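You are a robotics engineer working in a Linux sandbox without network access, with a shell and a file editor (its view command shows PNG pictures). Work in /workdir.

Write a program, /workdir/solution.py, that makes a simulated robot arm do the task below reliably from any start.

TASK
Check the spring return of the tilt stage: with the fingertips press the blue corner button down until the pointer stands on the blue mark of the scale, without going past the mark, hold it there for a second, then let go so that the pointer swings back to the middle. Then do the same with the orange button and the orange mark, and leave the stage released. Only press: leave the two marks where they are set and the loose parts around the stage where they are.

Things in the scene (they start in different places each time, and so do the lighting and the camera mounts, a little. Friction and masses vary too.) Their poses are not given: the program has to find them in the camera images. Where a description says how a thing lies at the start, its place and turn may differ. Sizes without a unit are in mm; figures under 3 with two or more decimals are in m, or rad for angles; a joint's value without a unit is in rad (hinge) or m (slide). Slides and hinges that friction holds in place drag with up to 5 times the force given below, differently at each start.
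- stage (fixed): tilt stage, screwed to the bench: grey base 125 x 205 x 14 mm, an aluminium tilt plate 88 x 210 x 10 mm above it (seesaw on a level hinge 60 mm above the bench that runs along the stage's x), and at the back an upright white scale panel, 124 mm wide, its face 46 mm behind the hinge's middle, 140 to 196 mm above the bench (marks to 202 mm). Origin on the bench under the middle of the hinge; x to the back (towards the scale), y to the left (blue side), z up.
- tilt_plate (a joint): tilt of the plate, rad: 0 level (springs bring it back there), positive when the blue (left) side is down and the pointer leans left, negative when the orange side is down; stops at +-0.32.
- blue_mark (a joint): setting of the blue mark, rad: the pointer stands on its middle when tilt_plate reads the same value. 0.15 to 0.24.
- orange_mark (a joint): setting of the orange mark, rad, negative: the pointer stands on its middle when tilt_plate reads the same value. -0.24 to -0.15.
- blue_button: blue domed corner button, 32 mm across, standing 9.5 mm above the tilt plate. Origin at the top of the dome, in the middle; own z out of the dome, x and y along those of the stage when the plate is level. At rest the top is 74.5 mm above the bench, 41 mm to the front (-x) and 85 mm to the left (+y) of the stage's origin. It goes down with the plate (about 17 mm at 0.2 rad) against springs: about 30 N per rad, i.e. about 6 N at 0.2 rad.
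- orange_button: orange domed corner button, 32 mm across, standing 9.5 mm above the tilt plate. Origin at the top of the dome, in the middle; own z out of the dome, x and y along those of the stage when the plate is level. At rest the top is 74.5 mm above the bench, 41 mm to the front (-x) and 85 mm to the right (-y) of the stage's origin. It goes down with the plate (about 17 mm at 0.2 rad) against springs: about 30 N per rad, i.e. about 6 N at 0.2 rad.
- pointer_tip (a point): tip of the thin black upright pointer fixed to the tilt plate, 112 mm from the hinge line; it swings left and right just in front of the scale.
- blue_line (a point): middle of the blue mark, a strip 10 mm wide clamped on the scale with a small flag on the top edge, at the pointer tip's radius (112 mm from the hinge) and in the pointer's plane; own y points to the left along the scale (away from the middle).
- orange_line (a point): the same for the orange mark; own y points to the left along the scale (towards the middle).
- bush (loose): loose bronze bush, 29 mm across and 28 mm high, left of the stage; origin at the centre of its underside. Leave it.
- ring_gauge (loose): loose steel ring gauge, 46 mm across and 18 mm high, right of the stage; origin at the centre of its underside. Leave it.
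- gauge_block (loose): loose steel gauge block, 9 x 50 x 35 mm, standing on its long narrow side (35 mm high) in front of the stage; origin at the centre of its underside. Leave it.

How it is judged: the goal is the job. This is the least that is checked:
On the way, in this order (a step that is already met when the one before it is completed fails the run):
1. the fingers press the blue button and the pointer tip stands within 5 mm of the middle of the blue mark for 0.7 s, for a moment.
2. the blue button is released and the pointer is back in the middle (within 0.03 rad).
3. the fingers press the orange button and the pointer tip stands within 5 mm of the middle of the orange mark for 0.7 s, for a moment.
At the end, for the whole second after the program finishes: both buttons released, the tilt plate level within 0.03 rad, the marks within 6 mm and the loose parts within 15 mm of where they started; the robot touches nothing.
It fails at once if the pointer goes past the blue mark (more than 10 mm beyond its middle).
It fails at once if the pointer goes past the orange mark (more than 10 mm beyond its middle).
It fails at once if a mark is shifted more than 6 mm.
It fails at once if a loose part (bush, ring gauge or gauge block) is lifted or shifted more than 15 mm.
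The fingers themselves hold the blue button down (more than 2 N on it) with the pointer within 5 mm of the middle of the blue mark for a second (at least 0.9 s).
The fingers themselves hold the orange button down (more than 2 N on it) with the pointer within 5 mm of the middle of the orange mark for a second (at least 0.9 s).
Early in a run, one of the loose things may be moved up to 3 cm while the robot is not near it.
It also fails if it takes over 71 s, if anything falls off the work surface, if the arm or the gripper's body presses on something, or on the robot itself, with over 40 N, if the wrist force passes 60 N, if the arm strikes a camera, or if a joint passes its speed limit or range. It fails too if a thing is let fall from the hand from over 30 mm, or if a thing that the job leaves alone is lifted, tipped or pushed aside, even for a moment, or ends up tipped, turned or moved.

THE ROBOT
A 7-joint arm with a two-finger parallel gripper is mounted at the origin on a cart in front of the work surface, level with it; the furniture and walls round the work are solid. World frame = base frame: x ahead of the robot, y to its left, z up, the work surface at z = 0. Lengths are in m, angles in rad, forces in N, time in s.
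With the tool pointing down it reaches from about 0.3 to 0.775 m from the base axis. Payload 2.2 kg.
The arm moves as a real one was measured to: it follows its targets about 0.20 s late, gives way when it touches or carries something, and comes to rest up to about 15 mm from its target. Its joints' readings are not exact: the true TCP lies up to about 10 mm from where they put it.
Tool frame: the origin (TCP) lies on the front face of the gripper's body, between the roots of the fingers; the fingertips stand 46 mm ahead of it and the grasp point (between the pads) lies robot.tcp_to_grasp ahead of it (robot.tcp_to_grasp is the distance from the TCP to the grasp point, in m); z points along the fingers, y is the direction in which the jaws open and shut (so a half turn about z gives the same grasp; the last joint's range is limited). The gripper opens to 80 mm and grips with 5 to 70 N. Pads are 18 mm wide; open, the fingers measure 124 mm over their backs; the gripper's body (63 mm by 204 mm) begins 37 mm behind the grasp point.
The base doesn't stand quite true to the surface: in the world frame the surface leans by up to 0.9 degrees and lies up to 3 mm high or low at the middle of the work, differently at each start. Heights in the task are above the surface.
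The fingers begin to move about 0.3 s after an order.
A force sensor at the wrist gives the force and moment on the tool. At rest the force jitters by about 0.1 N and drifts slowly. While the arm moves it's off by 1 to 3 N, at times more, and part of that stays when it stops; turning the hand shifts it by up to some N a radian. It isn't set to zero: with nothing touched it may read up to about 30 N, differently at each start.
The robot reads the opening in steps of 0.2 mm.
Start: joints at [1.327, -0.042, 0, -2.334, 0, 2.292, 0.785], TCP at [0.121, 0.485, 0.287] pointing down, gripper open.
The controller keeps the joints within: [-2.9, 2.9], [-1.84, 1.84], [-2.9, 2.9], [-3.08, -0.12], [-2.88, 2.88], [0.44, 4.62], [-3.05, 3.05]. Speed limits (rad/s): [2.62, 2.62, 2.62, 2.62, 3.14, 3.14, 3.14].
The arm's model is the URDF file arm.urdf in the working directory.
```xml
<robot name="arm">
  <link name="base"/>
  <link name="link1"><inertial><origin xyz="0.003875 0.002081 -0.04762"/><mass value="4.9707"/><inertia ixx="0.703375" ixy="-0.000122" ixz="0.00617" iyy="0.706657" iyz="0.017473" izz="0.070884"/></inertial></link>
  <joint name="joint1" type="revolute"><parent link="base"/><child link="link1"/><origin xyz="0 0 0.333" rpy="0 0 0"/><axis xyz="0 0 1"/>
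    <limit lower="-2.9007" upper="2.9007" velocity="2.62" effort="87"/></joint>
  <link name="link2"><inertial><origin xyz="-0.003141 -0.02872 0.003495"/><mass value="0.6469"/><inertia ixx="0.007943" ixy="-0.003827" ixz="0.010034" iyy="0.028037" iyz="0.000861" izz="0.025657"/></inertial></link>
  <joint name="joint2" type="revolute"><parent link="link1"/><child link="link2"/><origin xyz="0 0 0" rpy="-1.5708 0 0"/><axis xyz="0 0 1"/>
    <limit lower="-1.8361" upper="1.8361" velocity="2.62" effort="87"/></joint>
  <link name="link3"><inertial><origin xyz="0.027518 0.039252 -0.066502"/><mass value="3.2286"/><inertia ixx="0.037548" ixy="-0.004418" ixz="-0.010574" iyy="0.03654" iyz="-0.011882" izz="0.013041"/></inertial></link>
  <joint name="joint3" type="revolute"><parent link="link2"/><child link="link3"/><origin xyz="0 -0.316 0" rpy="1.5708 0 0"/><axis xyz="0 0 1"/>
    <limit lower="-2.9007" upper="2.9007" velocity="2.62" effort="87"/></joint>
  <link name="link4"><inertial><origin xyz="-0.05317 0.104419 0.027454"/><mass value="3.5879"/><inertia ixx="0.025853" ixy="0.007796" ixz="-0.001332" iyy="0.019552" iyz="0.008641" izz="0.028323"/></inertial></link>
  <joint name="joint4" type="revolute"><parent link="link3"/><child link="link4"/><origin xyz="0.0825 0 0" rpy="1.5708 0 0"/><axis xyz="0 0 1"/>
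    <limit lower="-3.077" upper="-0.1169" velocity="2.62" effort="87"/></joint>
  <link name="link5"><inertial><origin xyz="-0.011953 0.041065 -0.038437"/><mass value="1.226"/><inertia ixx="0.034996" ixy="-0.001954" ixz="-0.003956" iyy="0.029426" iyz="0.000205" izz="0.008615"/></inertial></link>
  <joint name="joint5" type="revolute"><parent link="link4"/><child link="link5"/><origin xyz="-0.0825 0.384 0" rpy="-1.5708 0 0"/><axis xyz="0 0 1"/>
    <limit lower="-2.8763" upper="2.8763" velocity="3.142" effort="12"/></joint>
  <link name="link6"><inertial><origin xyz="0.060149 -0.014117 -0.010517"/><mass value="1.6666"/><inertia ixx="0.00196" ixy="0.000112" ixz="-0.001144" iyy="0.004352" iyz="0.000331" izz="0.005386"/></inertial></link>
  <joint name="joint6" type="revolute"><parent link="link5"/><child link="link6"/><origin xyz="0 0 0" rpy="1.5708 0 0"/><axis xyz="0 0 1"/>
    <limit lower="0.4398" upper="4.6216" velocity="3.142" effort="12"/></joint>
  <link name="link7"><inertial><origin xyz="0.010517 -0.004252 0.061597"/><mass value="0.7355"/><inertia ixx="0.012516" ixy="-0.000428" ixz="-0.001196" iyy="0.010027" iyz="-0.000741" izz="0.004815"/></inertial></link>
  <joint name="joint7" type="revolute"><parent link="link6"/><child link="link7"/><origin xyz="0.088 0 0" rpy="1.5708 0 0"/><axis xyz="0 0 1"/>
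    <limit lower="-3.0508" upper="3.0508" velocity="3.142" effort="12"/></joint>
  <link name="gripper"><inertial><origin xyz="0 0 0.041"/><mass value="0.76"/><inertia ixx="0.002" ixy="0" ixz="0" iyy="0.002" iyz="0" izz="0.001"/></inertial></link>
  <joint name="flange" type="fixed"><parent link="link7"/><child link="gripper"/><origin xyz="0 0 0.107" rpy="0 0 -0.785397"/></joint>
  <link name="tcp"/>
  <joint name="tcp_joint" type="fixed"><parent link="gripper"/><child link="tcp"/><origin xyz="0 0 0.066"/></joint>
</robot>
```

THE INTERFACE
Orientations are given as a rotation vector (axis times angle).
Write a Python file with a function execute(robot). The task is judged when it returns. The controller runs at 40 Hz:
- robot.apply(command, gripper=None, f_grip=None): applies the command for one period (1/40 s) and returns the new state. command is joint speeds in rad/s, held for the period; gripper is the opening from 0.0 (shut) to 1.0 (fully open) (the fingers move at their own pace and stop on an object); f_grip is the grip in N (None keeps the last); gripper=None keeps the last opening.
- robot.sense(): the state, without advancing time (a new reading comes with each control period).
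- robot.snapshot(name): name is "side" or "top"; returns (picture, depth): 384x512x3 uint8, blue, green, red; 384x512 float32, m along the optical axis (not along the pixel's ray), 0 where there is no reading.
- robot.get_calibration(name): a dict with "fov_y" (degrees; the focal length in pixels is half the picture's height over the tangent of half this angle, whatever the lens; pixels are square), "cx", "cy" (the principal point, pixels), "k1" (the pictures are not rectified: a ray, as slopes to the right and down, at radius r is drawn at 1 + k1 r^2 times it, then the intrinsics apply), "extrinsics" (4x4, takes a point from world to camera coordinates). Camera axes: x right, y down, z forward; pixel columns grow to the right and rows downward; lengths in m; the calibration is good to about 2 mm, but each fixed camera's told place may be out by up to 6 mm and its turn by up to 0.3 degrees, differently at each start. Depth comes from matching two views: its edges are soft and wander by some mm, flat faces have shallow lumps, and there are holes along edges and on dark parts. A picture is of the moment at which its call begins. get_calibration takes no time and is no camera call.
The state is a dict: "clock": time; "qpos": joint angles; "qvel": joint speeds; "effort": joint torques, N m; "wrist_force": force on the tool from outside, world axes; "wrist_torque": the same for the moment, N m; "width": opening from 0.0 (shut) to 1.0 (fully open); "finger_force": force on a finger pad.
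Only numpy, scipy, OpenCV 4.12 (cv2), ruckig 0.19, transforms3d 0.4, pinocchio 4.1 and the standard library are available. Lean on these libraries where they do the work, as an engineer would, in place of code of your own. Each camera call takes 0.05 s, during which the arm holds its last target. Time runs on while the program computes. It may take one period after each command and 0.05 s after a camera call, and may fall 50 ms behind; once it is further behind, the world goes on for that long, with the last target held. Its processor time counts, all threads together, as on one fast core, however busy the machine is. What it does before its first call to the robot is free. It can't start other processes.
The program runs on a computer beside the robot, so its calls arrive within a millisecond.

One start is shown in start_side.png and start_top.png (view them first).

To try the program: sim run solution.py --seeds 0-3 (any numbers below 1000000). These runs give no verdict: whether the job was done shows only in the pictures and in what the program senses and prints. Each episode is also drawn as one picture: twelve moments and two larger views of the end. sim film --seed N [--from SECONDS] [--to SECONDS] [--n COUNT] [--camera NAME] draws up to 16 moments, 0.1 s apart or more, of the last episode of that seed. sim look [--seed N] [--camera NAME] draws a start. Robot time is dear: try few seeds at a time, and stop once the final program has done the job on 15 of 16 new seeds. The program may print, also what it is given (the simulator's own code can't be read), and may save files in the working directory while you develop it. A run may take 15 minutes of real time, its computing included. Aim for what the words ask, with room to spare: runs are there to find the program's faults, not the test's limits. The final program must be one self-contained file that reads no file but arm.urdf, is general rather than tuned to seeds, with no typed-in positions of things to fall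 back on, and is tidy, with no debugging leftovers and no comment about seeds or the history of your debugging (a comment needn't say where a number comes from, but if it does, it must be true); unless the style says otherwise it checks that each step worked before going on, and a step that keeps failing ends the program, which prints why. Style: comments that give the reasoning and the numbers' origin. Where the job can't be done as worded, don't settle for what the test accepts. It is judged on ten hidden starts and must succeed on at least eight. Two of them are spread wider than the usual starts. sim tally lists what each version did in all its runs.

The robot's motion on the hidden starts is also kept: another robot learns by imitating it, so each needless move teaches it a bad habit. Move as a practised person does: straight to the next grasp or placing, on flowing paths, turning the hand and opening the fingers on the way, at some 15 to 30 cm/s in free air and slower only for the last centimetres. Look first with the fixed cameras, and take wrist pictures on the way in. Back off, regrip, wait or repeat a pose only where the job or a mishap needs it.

View /workdir/start_side.png

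View /workdir/start_top.png

```bash
cd /workdir; ls -la; sim --help; sim run --help; sim look --help; sim film --help; nproc; python -V
```

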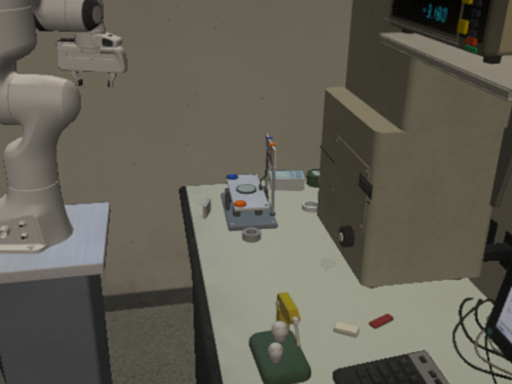

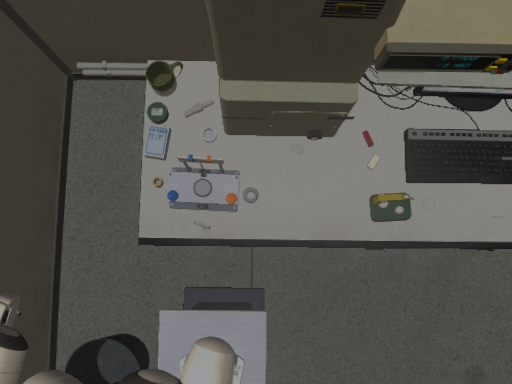

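```text
total 496
drwxr-xr-x  3 agent agent   4096 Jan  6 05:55 .
drwxr-xr-x 23 root  root    4096 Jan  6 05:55 ..
-rw-r--r--  1 agent agent   3567 Jan  1  1970 arm.urdf
drwxr-xr-x  2 agent agent   4096 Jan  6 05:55 pics
-rw-r--r--  1 agent agent 253624 Jan  1  1970 start_side.png
-rw-r--r--  1 agent agent 236119 Jan  1  1970 start_top.png
usage: sim [-h] {run,look,film,tally} ...

positional arguments:
  {run,look,film,tally}

options:
  -h, --help            show this help message and exit
usage: sim run [-h] [--seeds SEEDS] [--film] program

positional arguments:
  program

options:
  -h, --help     show this help message and exit
  --seeds SEEDS
  --film
usage: sim look [-h] [--seed SEED] [--camera CAMERA]

options:
  -h, --help       show this help message and exit
  --seed SEED
  --camera CAMERA
usage: sim film [-h] [--seed SEED] [--from START] [--to STOP] [--n N]
                [--camera CAMERA]

options:
  -h, --help       show this help message and exit
  --seed SEED
  --from START
  --to STOP
  --n N
  --camera CAMERA
4
Python 3.13.15
```

```bash
cd /workdir; mkdir -p data; cat > grab.py <<'E'
import numpy as np, pickle, time, os
def execute(robot):
    d={'s':robot.sense(),'g':robot.tcp_to_grasp}
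    for n in ('top','side'):
        d[n]=[robot.snapshot(n) for _ in range(6)]
        d[n+'_cal']=robot.get_calibration(n)
    k=len(os.listdir('/workdir/data'))
    pickle.dump(d,open(f'/workdir/data/g{time.time():.2f}.pkl','wb'))
    print(d['s'],d['g'],d['top_cal'],d['side_cal'], [a for a in dir(robot) if a[0]!='_'])
E
sim run grab.py --seeds 0-3; ls data pics; sim look --seed 1; sim tally
```

```text
seed 0: ran (1.9 s)
  peaks (forces smoothed over 0.04 s; joint_speed as a share of its limit): {'wrist_N': 0.02, 'joint_speed': 0.0}
  printed:
    {'clock': 0.0, 'qpos': array([ 1.32689848e+00, -4.09846862e-02, -7.96839516e-05, -2.33369798e+00,
           -9.73368476e-08,  2.29231156e+00,  7.85403349e-01]), 'qvel': array([-1.29165126e-03, -5.95841354e-04, -1.20806016e-03, -5.18836382e-04,
            5.72413202e-04,  1.94726245e-03,  6.85486154e-05]), 'effort': array([-4.69478369e-02, -2.69883271e+01, -7.17466706e-02,  2.05962311e+01,
            4.64456418e-01,  2.24972963e+00, -2.78271993e-03]), 'wrist_force': array([ 2.95141322,  5.67188611, -9.50036235]), 'wrist_torque': array([ 0.14982139, -0.18524274, -0.06561645]), 'finger_force': 0.0, 'width': 0.9997267080745342} 0.0374 {'fov_y': 43.847949212377635, 'cx': 260.1286861582347, 'cy': 192.6728387010263, 'k1': -0.06809113816781086, 'extrinsics': array([[ 0.00264962, -0.99997607, -0.00639044, -0.1013884 ],
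           [-0.99270287, -0.00185982, -0.12057179,  0.51378571],
           [ 0.12055702,  0.00666327, -0.99268404,  1.37916018],
           [ 0.        ,  0.        ,  0.        ,  1.        ]])} {'fov_y': 37.400874602350285, 'cx': 257.1509597270786, 'cy': 187.55159754260436, 'k1': 0.0766041504332781, 'extrinsics': array([[ 0.97901082, -0.20244177, -0.02356128, -0.49701898],
           [-0.10227535, -0.38799954, -0.91596731,  0.11698734],
           [ 0.17628828,  0.89915165, -0.40056055,  1.38767316],
           [ 0.        ,  0.        ,  0.        ,  1.        ]])} ['Unreachable', 'apply', 'get_calibration', 'sense', 'snapshot', 'tcp_to_grasp']
seed 1: ran (1.9 s)
  peaks (forces smoothed over 0.04 s; joint_speed as a share of its limit): {'wrist_N': 0.03, 'joint_speed': 0.0}
  printed:
    {'clock': 0.0, 'qpos': array([ 1.32690048e+00, -4.09744810e-02, -3.25912360e-06, -2.33369776e+00,
            6.44796607e-07,  2.29231787e+00,  7.85399029e-01]), 'qvel': array([-1.09993465e-03, -5.08629940e-06,  1.39783088e-03,  1.30430955e-03,
            8.20183911e-04,  1.21334152e-03,  6.64608002e-04]), 'effort': array([-3.26271180e-01, -2.67165395e+01, -3.57214241e-01,  2.07328251e+01,
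            4.79971390e-01,  2.27426501e+00, -1.96309975e-03]), 'wrist_force': array([ 0.84443605, -5.4076951 , -2.44981095]), 'wrist_torque': array([-0.06139471,  0.00994647, -0.05671339]), 'finger_force': 0.0, 'width': 0.9997267080745342} 0.0374 {'fov_y': 43.847949212377635, 'cx': 260.1286861582347, 'cy': 192.6728387010263, 'k1': -0.06809113816781086, 'extrinsics': array([[-0.01916514, -0.99979921,  0.005851  , -0.1085927 ],
           [-0.99628387,  0.01860561, -0.08409688,  0.48159025],
           [ 0.08397113, -0.00744098, -0.9964404 ,  1.38847788],
           [ 0.        ,  0.        ,  0.        ,  1.        ]])} {'fov_y': 37.400874602350285, 'cx': 257.1509597270786, 'cy': 187.55159754260436, 'k1': 0.0766041504332781, 'extrinsics': array([[ 0.98209289, -0.18706361, -0.02237787, -0.50115779],
           [-0.10233743, -0.42996787, -0.89702546,  0.08776411],
           [ 0.15817905,  0.88325242, -0.441412  ,  1.39927137],
           [ 0.        ,  0.        ,  0.        ,  1.        ]])} ['Unreachable', 'apply', 'get_calibration', 'sense', 'snapshot', 'tcp_to_grasp']
seed 2: ran (1.9 s)
  peaks (forces smoothed over 0.04 s; joint_speed as a share of its limit): {'wrist_N': 0.03, 'joint_speed': 0.0}
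  printed:
    {'clock': 0.0, 'qpos': array([ 1.32690332e+00, -4.09845586e-02, -1.04591707e-04, -2.33369892e+00,
           -1.86470481e-06,  2.29231895e+00,  7.85400525e-01]), 'qvel': array([ 0.00078208,  0.00017857,  0.00091815, -0.00091807,  0.00071577,
            0.00043099,  0.00013467]), 'effort': array([ 2.10411760e-02, -2.70470578e+01, -9.18356812e-03,  2.05664125e+01,
            4.64566657e-01,  2.24525867e+00, -1.15383056e-02]), 'wrist_force': array([-0.22067606, -2.06024042, -8.15309272]), 'wrist_torque': array([ 0.05995812,  0.11989549, -0.03300541]), 'finger_force': 0.0, 'width': 0.9997267080745342} 0.0374 {'fov_y': 43.847949212377635, 'cx': 260.1286861582347, 'cy': 192.6728387010263, 'k1': -0.06809113816781086, 'extrinsics': array([[-0.02924583, -0.99943222, -0.01673098, -0.09712004],
           [-0.99235236,  0.03103867, -0.11947128,  0.5007903 ],
           [ 0.11992276,  0.01310899, -0.99269667,  1.40287419],
           [ 0.        ,  0.        ,  0.        ,  1.        ]])} {'fov_y': 37.400874602350285, 'cx': 257.1509597270786, 'cy': 187.55159754260436, 'k1': 0.0766041504332781, 'extrinsics': array([[ 0.98132173, -0.19175811, -0.01537855, -0.5094665 ],
           [-0.08958208, -0.38476185, -0.91865846,  0.13194949],
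           [ 0.17024313,  0.90287715, -0.39475325,  1.39286165],
           [ 0.        ,  0.        ,  0.        ,  1.        ]])} ['Unreachable', 'apply', 'get_calibration', 'sense', 'snapshot', 'tcp_to_grasp']
seed 3: ran (1.9 s)
  peaks (forces smoothed over 0.04 s; joint_speed as a share of its limit): {'wrist_N': 0.02, 'joint_speed': 0.0}
  printed:
    {'clock': 0.0, 'qpos': array([ 1.32690163e+00, -4.09826970e-02, -2.41894387e-04, -2.33370025e+00,
            3.31860324e-06,  2.29231709e+00,  7.85401049e-01]), 'qvel': array([ 1.00159820e-04,  1.12043624e-03, -5.82920232e-04, -1.07083363e-03,
           -1.05563079e-04, -1.34606449e-03, -5.03394173e-05]), 'effort': array([ 4.01360583e-01, -2.69771309e+01,  3.83289443e-01,  2.05906311e+01,
            4.60447532e-01,  2.25449720e+00, -3.84925946e-03]), 'wrist_force': array([ 2.67732001, -0.00511288,  0.26106817]), 'wrist_torque': array([-0.00011945, -0.03828636, -0.02321618]), 'finger_force': 0.0, 'width': 0.9997267080745342} 0.0374 {'fov_y': 43.847949212377635, 'cx': 260.1286861582347, 'cy': 192.6728387010263, 'k1': -0.06809113816781086, 'extrinsics': array([[-0.01236642, -0.99988834, -0.00838978, -0.10644547],
           [-0.99285973,  0.01327419, -0.11854685,  0.49373119],
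           [ 0.11864498,  0.00686388, -0.99291302,  1.39437192],
           [ 0.        ,  0.        ,  0.        ,  1.        ]])} {'fov_y': 37.400874602350285, 'cx': 257.1509597270786, 'cy': 187.55159754260436, 'k1': 0.0766041504332781, 'extrinsics': array([[ 0.98105202, -0.18948601,  0.04039787, -0.51245125],
           [-0.04270901, -0.41489132, -0.90886805,  0.07179923],
           [ 0.1889785 ,  0.88992148, -0.41512272,  1.38839471],
           [ 0.        ,  0.        ,  0.        ,  1.        ]])} ['Unreachable', 'apply', 'get_calibration', 'sense', 'snapshot', 'tcp_to_grasp']
4 run
data:
g1799214991.35.pkl
g1799214991.50.pkl
g1799214991.66.pkl
g1799214992.34.pkl

pics:
picture: /workdir/pics/look_1.png
version 1, grab.py: 4 runs, on seeds 0-3; peak wrist force 0 N, highest fall 0 mm, largest shift of a thing to be left alone 0 mm
The program as it stands hasn't run.
```

```bash
cd /workdir; cat > v.py <<'E'
import pickle,glob,cv2,numpy as np
fs=sorted(glob.glob('data/g*.pkl'))
for n,(x0,y0) in (('top',(140,130)),('side',(195,120))):
    T=[]
    for f in fs[:4]:
        d=pickle.load(open(f,'rb'))
        im=d[n][0][0]
        T.append(cv2.resize(im[y0:y0+120,x0:x0+130],None,fx=6,fy=6,interpolation=cv2.INTER_NEAREST))
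        a=np.array([s[0] for s in d[n]],float); z=np.array([s[1] for s in d[n]])
        print(n,a.std(0).mean(),np.median(z.std(0)[y0:y0+120,x0:x0+130]))
    cv2.imwrite(f'pics/{n}.png',np.vstack([np.hstack(T[:2]),np.hstack(T[2:])]))
E
python v.py; sim look --camera foo
```

View /workdir/pics/top.png

View /workdir/pics/side.png

View /workdir/pics/look_1.png

```text
top 0.6142188921267049 0.0031505425
top 0.6101266298526887 0.0031729448
top 0.624710840400422 0.0031778421
top 0.6005113321163235 0.0030735563
side 0.881108867792633 0.0048420103
side 0.9151377766257013 0.0054210257
side 0.8628869765508163 0.00563585
side 0.889116159319275 0.005501613
refused: cameras: side, top
```

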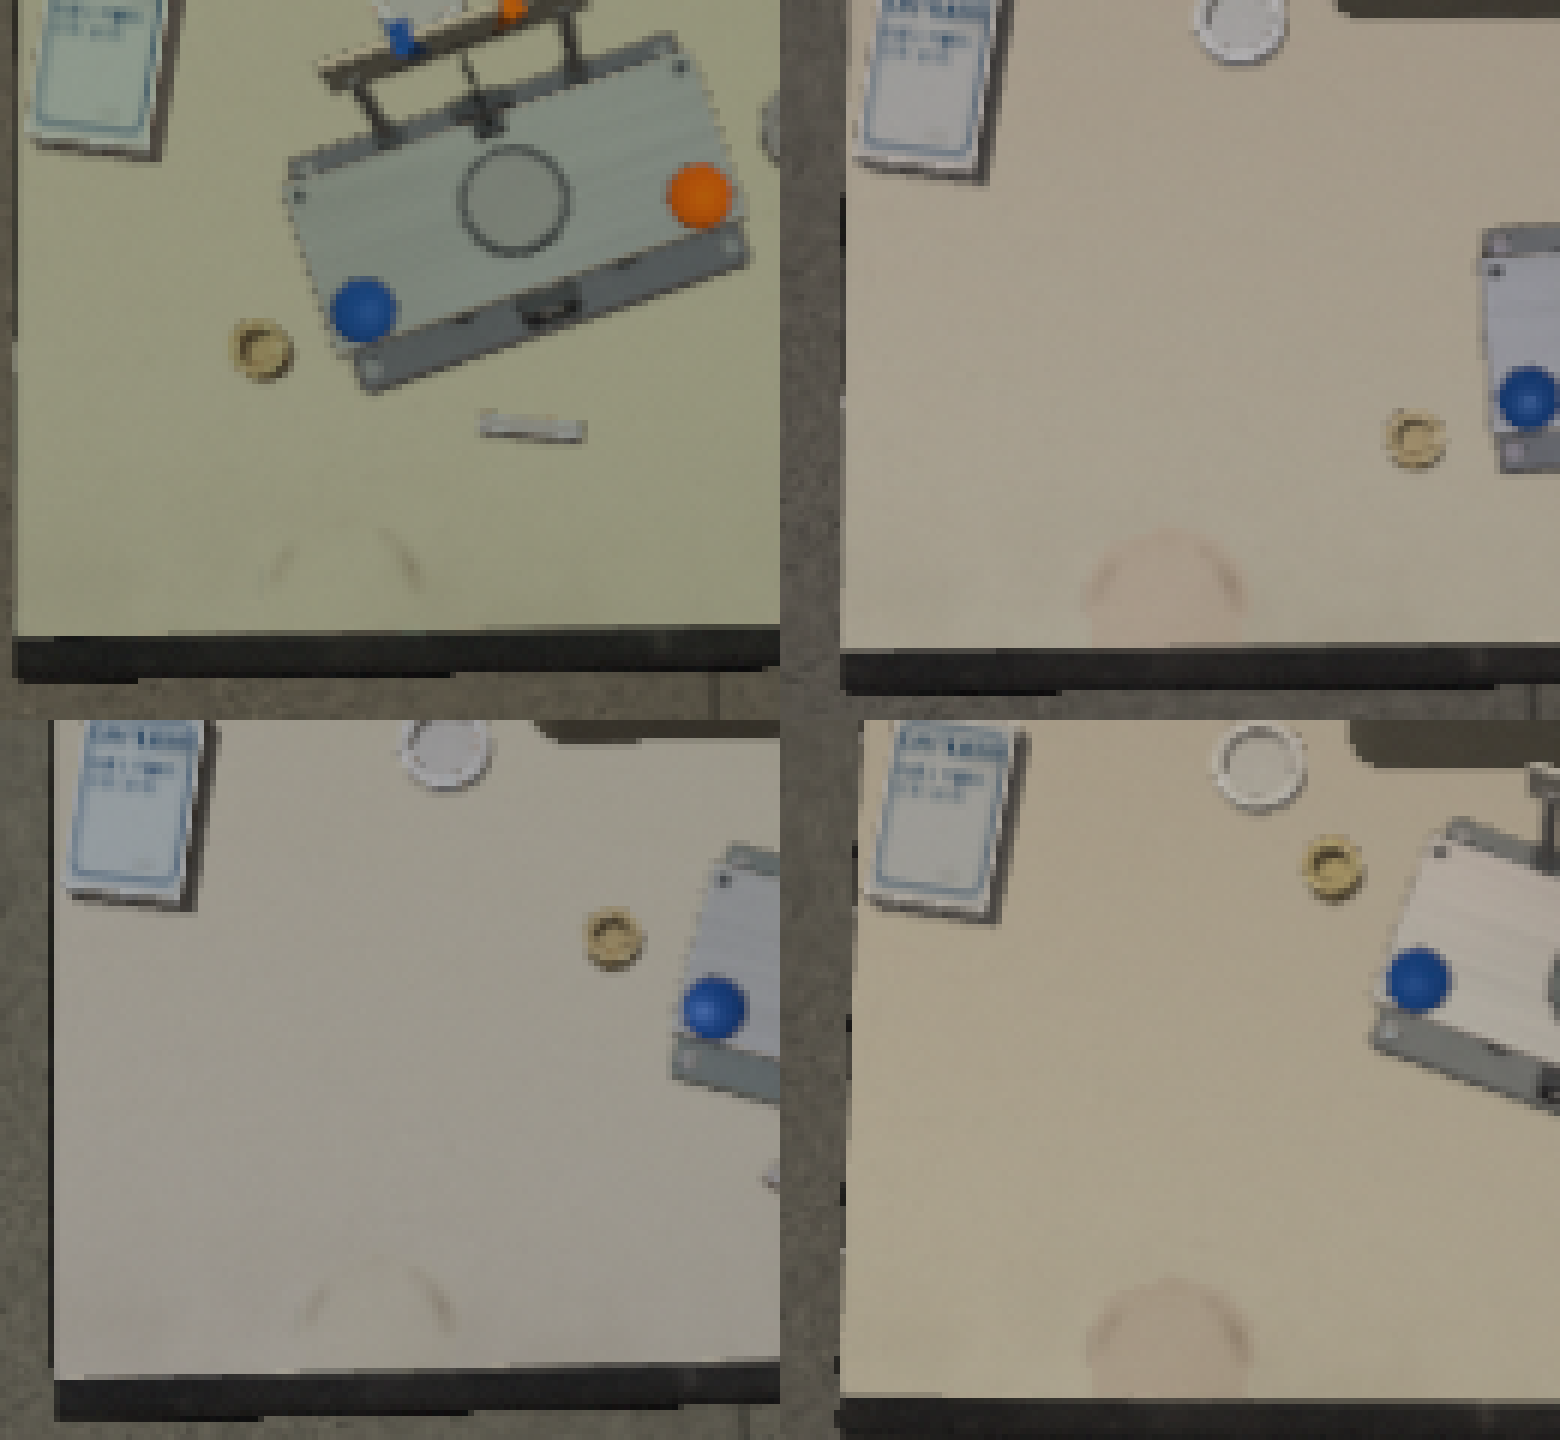

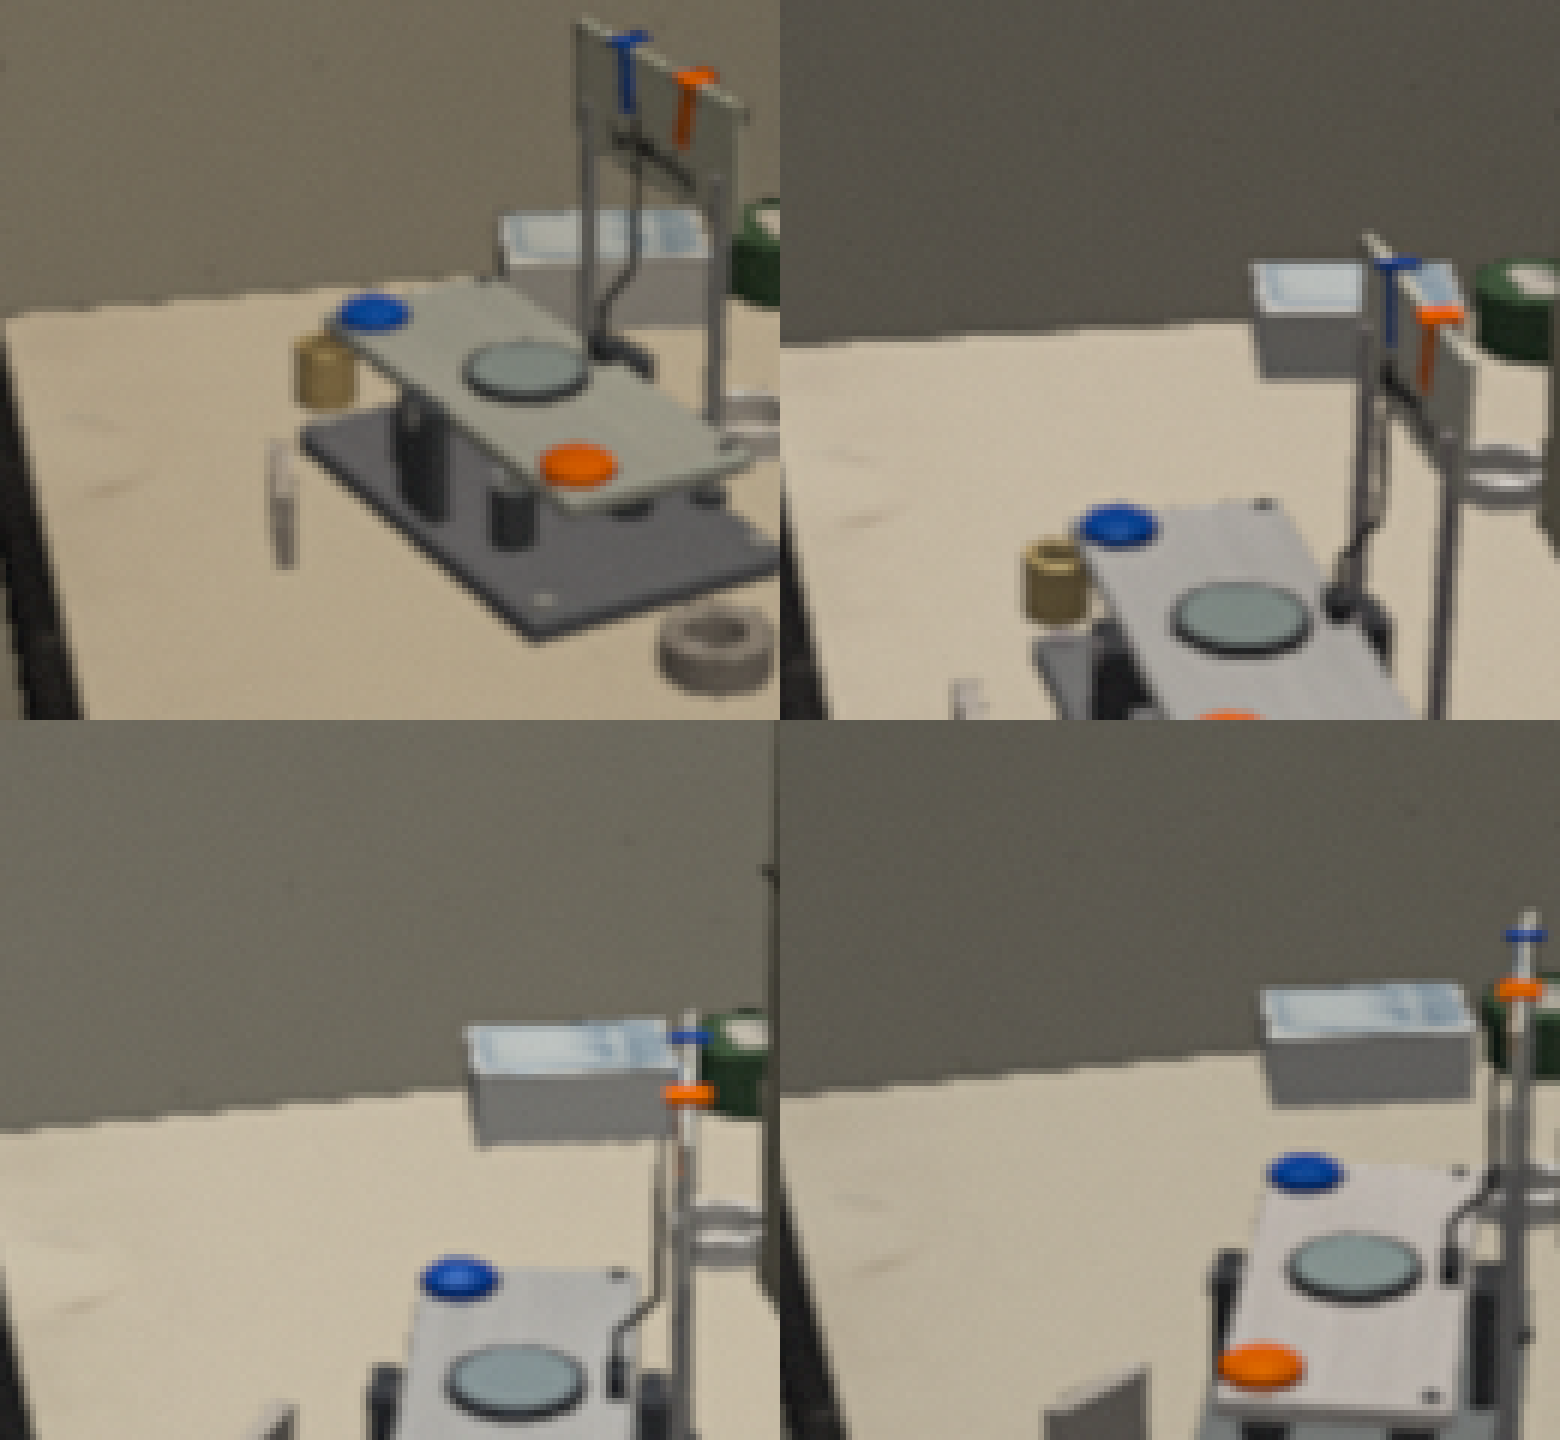

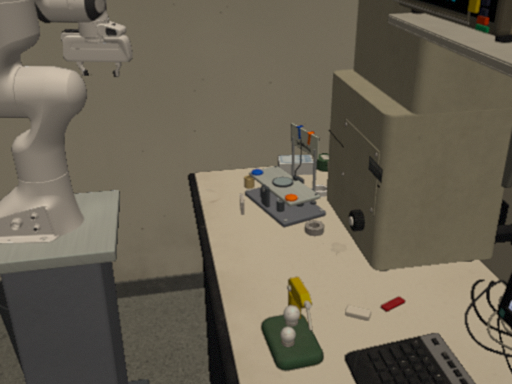

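```bash
cd /workdir; cat > v.py <<'E'
import pickle,glob,cv2,numpy as np
fs=sorted(glob.glob('data/g*.pkl'))
T=[]
for f in fs[:4]:
    d=pickle.load(open(f,'rb'))
    T.append(np.hstack([d['top'][0][0],d['side'][0][0]]))
cv2.imwrite('pics/all.png',np.vstack(T))
T=[]
for f,(x0,y0) in zip(fs,[(175,110),(230,125),(235,125),(235,110)]):
    d=pickle.load(open(f,'rb'))
    im=np.mean([s[0] for s in d['top']],0).astype(np.uint8)
    T.append(cv2.resize(im[y0:y0+100,x0:x0+110],None,fx=7,fy=7,interpolation=cv2.INTER_NEAREST))
cv2.imwrite(f'pics/top.png',np.vstack([np.hstack(T[:2]),np.hstack(T[2:])]))
E
python v.py
```

View /workdir/pics/all.png

View /workdir/pics/top.png

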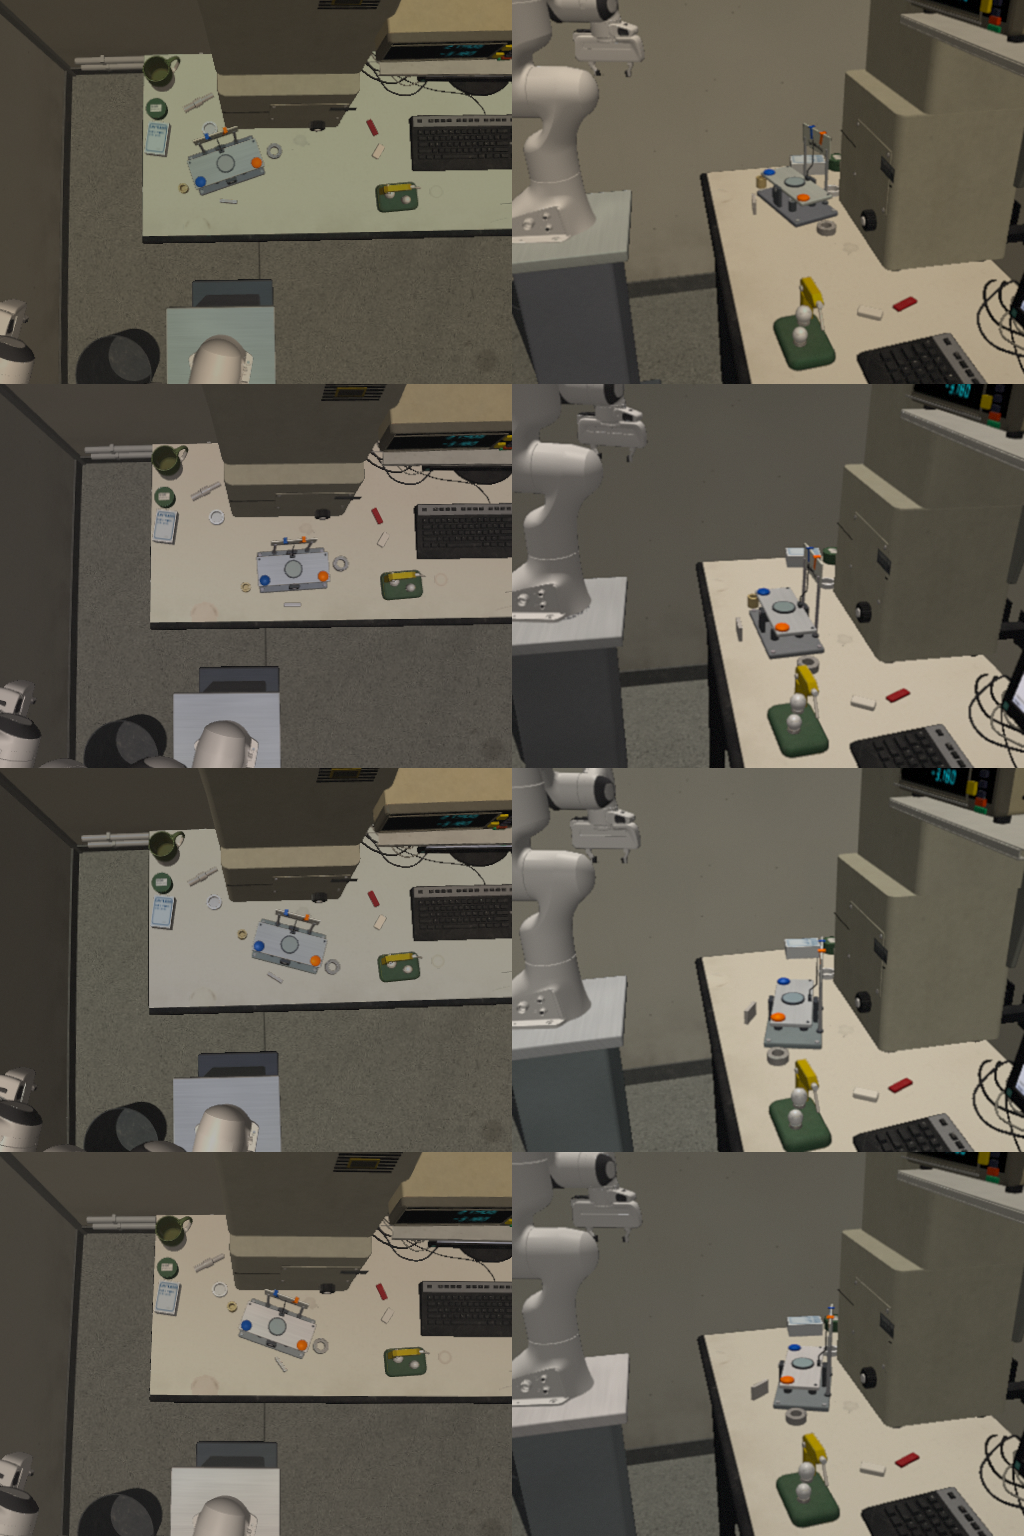

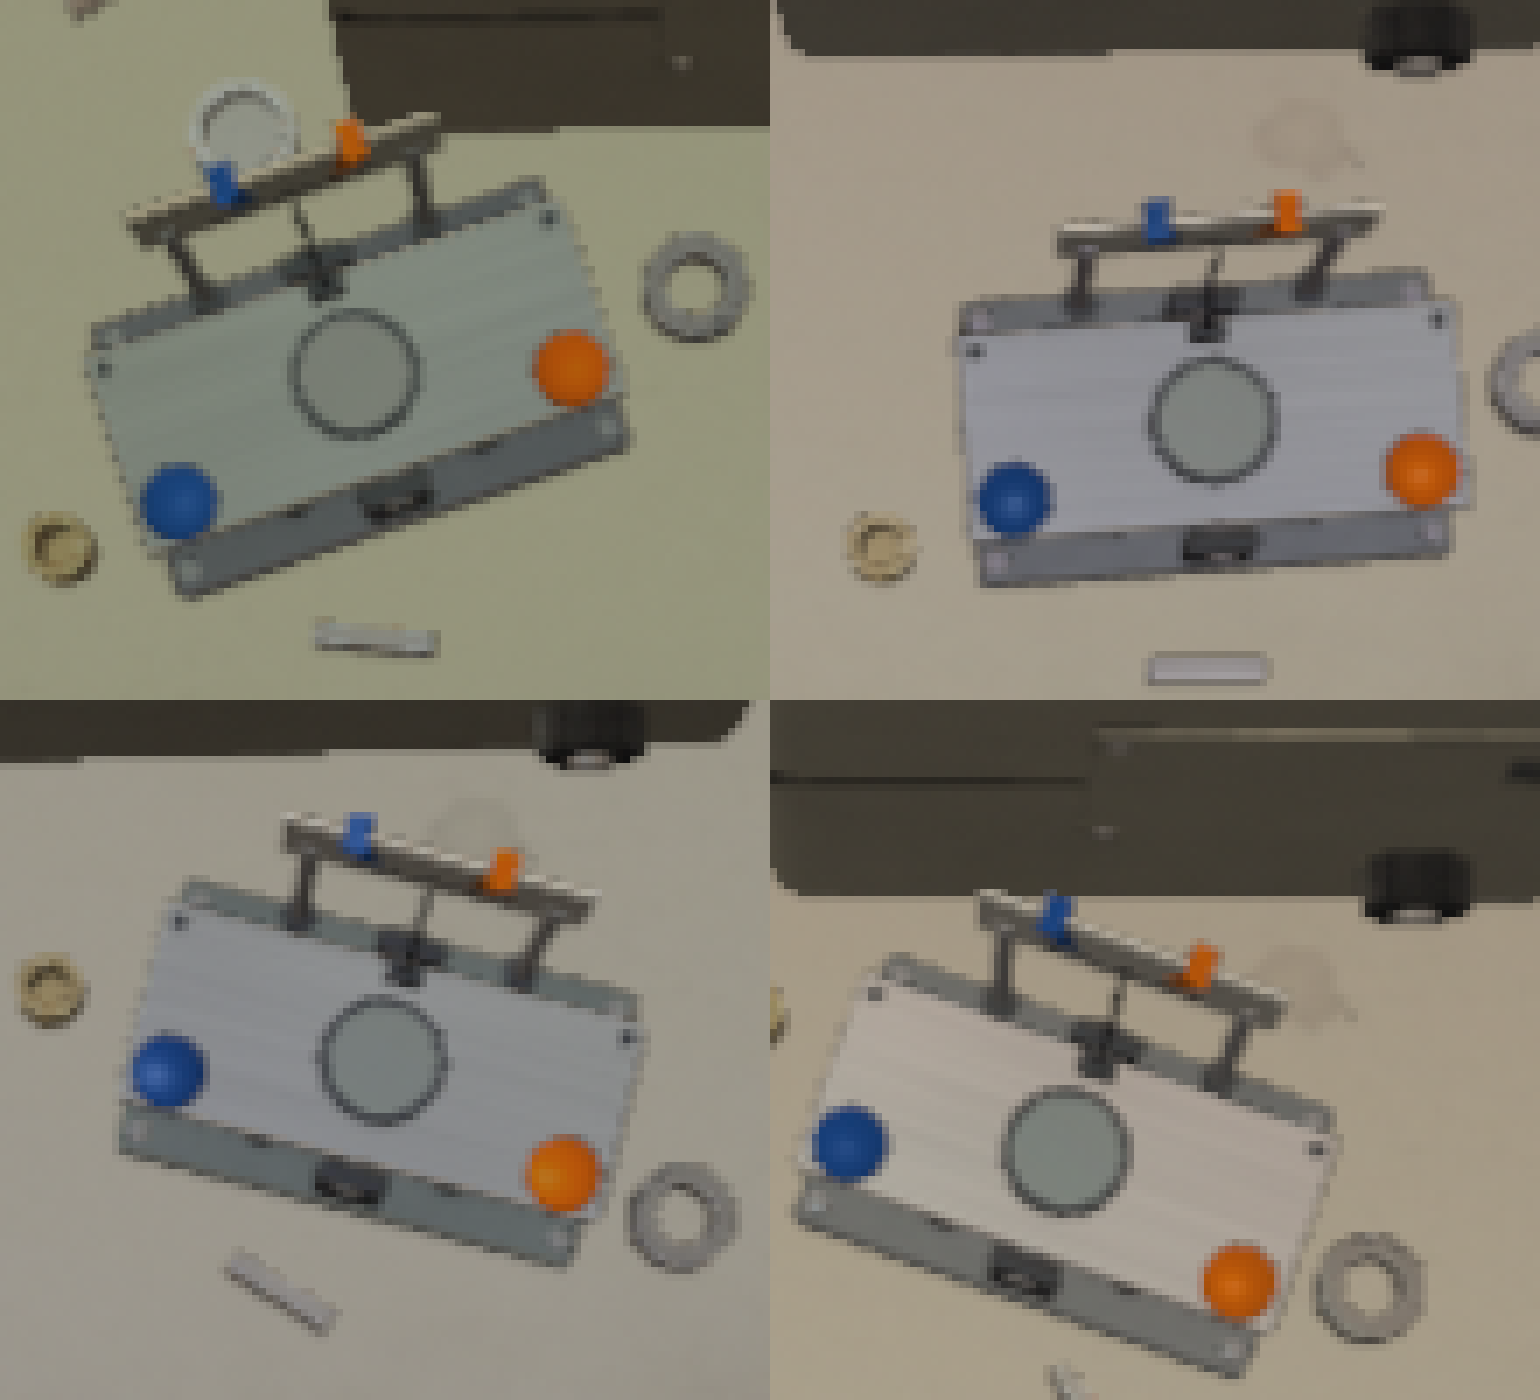

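```bash
cd /workdir; cat > p.py <<'E'
import pickle,glob,cv2,numpy as np
np.set_printoptions(precision=4,suppress=True,linewidth=150)
class Cam:
    def __init__(s,c):
        f=192/np.tan(np.radians(c['fov_y'])/2); s.K=np.array([[f,0,c['cx']],[0,f,c['cy']],[0,0,1]]); s.D=np.array([c['k1'],0,0,0.]); E=np.array(c['extrinsics']); s.R=E[:3,:3]; s.t=E[:3,3]; s.o=-s.R.T@s.t
    def rays(s,uv):
        n=cv2.undistortPoints(np.asarray(uv,float).reshape(-1,1,2),s.K,s.D).reshape(-1,2); return np.c_[n,np.ones(len(n))]@s.R
    def at(s,uv,z):
        r=s.rays(uv); return s.o+r*((z-s.o[2])/r[:,2])[:,None]
    def proj(s,P):
        return cv2.projectPoints(np.asarray(P,float).reshape(-1,3),cv2.Rodrigues(s.R)[0],s.t,s.K,s.D)[0].reshape(-1,2)
def blobs(im,col):
    h=cv2.cvtColor(im,cv2.COLOR_BGR2HSV)
    m=cv2.inRange(h,(100,130,40),(125,255,255)) if col=='b' else cv2.inRange(h,(5,170,70),(19,255,255))
    n,l,st,c=cv2.connectedComponentsWithStats(m)
    return [(st[i,4],c[i],l==i) for i in range(1,n) if st[i,4]>5]
if __name__=='__main__':
  for f in sorted(glob.glob('data/g*.pkl')):
    d=pickle.load(open(f,'rb'));print(f)
    for n in ('top','side'):
        c=Cam(d[n+'_cal']); im,z=d[n][0]; print(n,c.o)
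        for col in 'bo':
            for a,uv,m in blobs(im,col):
                zz=z[m]; zz=np.median(zz[zz>0]) if (zz>0).any() else 0
                print('  ',col,a,uv,c.o+c.rays(uv)[0]*zz,c.at(uv,.07)[0],np.median(im[m],0))
    c=Cam(d['top_cal']);z=np.mean([s[1] for s in d['top']],0);ok=np.all([s[1]>0 for s in d['top']],0)
    v,u=np.mgrid[:384,:512];P=(c.o+c.rays(np.c_[u.ravel(),v.ravel()])*z.reshape(-1,1)).reshape(384,512,3)
    m=ok&(abs(P[...,2])<.02)&(P[...,0]>.33)&(abs(P[...,1])<.5)
    for i in range(4):
        A=np.c_[P[m][:,0]-.5,P[m][:,1],np.ones(m.sum())];w=np.linalg.lstsq(A,P[m][:,2],rcond=None)[0]
        r=P[...,2]-w[0]*(P[...,0]-.5)-w[1]*P[...,1]-w[2]; m&=abs(r)<.008
    print('plane',w,r[m].std())
    cv2.imwrite('pics/h.png',np.hstack([cv2.applyColorMap(np.uint8(np.clip(r/.02*128+128,0,255)*ok),cv2.COLORMAP_JET),cv2.applyColorMap(np.uint8(np.clip(r/.5*255,0,255)*ok),cv2.COLORMAP_JET)]))
    t=ok&(P[...,2]>.05)&(P[...,2]<.5)&(abs(P[...,1]+.1)<.15)&(P[...,0]>.6); print('machine',np.percentile(P[t][:,0],[1,5,20]))
E
python p.py
```

View /workdir/pics/h.png

```text
data/g1799214991.35.pkl
top [ 0.3611 -0.1072  1.4247]
   b 17 [206.7059 136.1765] [0.6205 0.0229 0.1717] [0.6415 0.0335 0.07  ] [122.  68.  28.]
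   b 81 [200.0617 181.4691] [0.5117 0.0548 0.0603] [0.5106 0.0536 0.07  ] [119.  67.  27.]
   o 16 [504.125   57.4375] [ 0.6961 -0.6022  0.5317] [ 0.8693 -0.8581  0.07  ] [13.  31.  85.5]
   o 22 [224.6364 130.3636] [ 0.6343 -0.0254  0.1763] [ 0.6576 -0.0184  0.07  ] [ 11.5  86.5 165.5]
   o 78 [256.1154 162.4615] [ 0.564  -0.1075  0.0591] [ 0.5624 -0.1075  0.07  ] [ 10.   80.  170.5]
side [ 0.2798 -1.2919  0.6852]
   b 19 [299.     129.6316] [0.6242 0.0133 0.1827] [0.7015 0.3062 0.07  ] [82. 49. 25.]
   b 46 [256.5435 171.9565] [0.5176 0.0392 0.0656] [0.5159 0.0297 0.07  ] [140.5  68.   15.5]
   o 86 [482.7674  19.9884] [ 0.6952 -0.6125  0.5472] [2.1314 1.7369 0.07  ] [ 0. 22. 84.]
   o 36 [309.5278 135.9167] [ 0.6383 -0.0346  0.1824] [0.7184 0.2465 0.07  ] [ 16.5  53.5 101. ]
   o 66 [290.8182 197.2424] [ 0.5697 -0.1245  0.0668] [ 0.5682 -0.1305  0.07  ] [  0.  82. 191.]
plane [-0.0101  0.0043 -0.0093] 0.0024586313568369113
machine [0.6068 0.6758 0.6812]
data/g1799214991.50.pkl
top [ 0.3235 -0.1226  1.4421]
   b 16 [284.9375 156.875 ] [ 0.5714 -0.182   0.1746] [ 0.5918 -0.1869  0.07  ] [122.5  70.5  37. ]
   b 71 [264.338  195.9577] [ 0.4779 -0.1251  0.0681] [ 0.4777 -0.1251  0.07  ] [111.  60.  26.]
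   o 19 [506.4737  63.3158] [ 0.6832 -0.6102  0.5482] [ 0.8756 -0.871   0.07  ] [15. 31. 80.]
   o 19 [303.1053 155.5789] [ 0.5727 -0.2304  0.1828] [ 0.595  -0.2401  0.07  ] [ 12.  83. 181.]
   o 74 [322.7027 191.9054] [ 0.4875 -0.2946  0.0681] [ 0.4872 -0.2944  0.07  ] [ 10.  79. 176.]
side [ 0.2434 -1.3029  0.6623]
   b 11 [297.7273 163.7273] [ 0.2434 -1.3029  0.6623] [0.6566 0.1123 0.07  ] [106.  64.  36.]
   b 58 [250.9828 207.4138] [ 0.4792 -0.1329  0.0658] [ 0.4775 -0.1412  0.07  ] [139.5  64.5  20. ]
   o 83 [482.2048  31.7711] [ 0.6786 -0.6103  0.5474] [2.4865 2.2668 0.07  ] [ 3. 24. 88.]
   o 30 [303.5333 174.7667] [ 0.5743 -0.2202  0.1829] [0.6523 0.0347 0.07  ] [ 24.   71.  152.5]
   o 88 [269.7727 242.6932] [ 0.4891 -0.2979  0.065 ] [ 0.487  -0.3064  0.07  ] [  0.   92.  219.5]
plane [ 0.0142  0.0002 -0.0009] 0.0025098133592606833
machine [0.6721 0.6751 0.6781]
data/g1799214991.66.pkl
top [ 0.3259 -0.131   1.4508]
   b 18 [285.7778 144.5   ] [ 0.6089 -0.1877  0.1806] [ 0.6335 -0.1926  0.07  ] [135.5  82.5  49.5]
   b 74 [258.6081 177.6486] [ 0.5368 -0.1096  0.0717] [ 0.5371 -0.1096  0.07  ] [123.   65.5  30.5]
   o 22 [500.5     58.4545] [ 0.6916 -0.6098  0.5461] [ 0.884  -0.8618  0.07  ] [16.5 33.  79. ]
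   o 20 [305.9  149.55] [ 0.5937 -0.2419  0.1781] [ 0.6164 -0.2513  0.07  ] [ 10.5  86.  175.5]
   o 75 [315.0533 192.3467] [ 0.4891 -0.2731  0.0664] [ 0.4886 -0.2727  0.07  ] [ 10.  87. 183.]
side [ 0.2746 -1.3045  0.6632]
   b 10 [310.1 172.3] [ 0.2746 -1.3045  0.6632] [0.6965 0.1252 0.07  ] [134.5  73.5  46.5]
   b 56 [271.     212.7321] [ 0.5324 -0.1107  0.0726] [ 0.5335 -0.1054  0.07  ] [149.   71.5  29.5]
   o 84 [468.75    33.8452] [ 0.6864 -0.6102  0.5479] [2.3924 2.2667 0.07  ] [ 3. 25. 82.]
   o 25 [309.6  181.92] [ 0.6217 -0.1262  0.1502] [0.6759 0.058  0.07  ] [ 10.  97. 203.]
   o 92 [265.2935 248.6848] [ 0.4846 -0.2722  0.0695] [ 0.4844 -0.2731  0.07  ] [  0.   96.5 215. ]
plane [ 0.0061  0.0113 -0.0013] 0.0026089940312231195
machine [0.682  0.6832 0.686 ]
data/g1799214992.34.pkl
top [ 0.344  -0.1096  1.4304]
   b 19 [275.4737 140.9474] [ 0.6347 -0.1419  0.1835] [ 0.6611 -0.1448  0.07  ] [123.  67.  30.]
   b 71 [245.9014 173.0141] [ 0.5642 -0.0597  0.0833] [ 0.5664 -0.0592  0.07  ] [118.  63.  25.]
   o 21 [295.619  148.0476] [ 0.6164 -0.1958  0.1789] [ 0.6401 -0.2033  0.07  ] [ 10.  84. 174.]
   o 79 [301.519  192.7595] [ 0.5085 -0.2189  0.0761] [ 0.5092 -0.2194  0.07  ] [ 10.  84. 176.]
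side [ 0.2539 -1.303   0.6513]
   b 48 [282.1042 195.1042] [ 0.5616 -0.0535  0.0672] [ 0.5602 -0.0596  0.07  ] [140.5  64.   14.5]
   o 89 [480.5843  19.1236] [ 0.6877 -0.6103  0.5456] [2.64  2.507 0.07 ] [ 3. 25. 91.]
   o 21 [317.4286 164.381 ] [ 0.2539 -1.303   0.6513] [0.706  0.1174 0.07  ] [  5.  91. 190.]
   o 75 [274.4933 227.3067] [ 0.5048 -0.2119  0.0647] [ 0.5025 -0.2217  0.07  ] [  0.  92. 205.]
plane [0.0009 0.0088 0.0117] 0.002457019492592997
machine [0.6042 0.6341 0.682 ]
```

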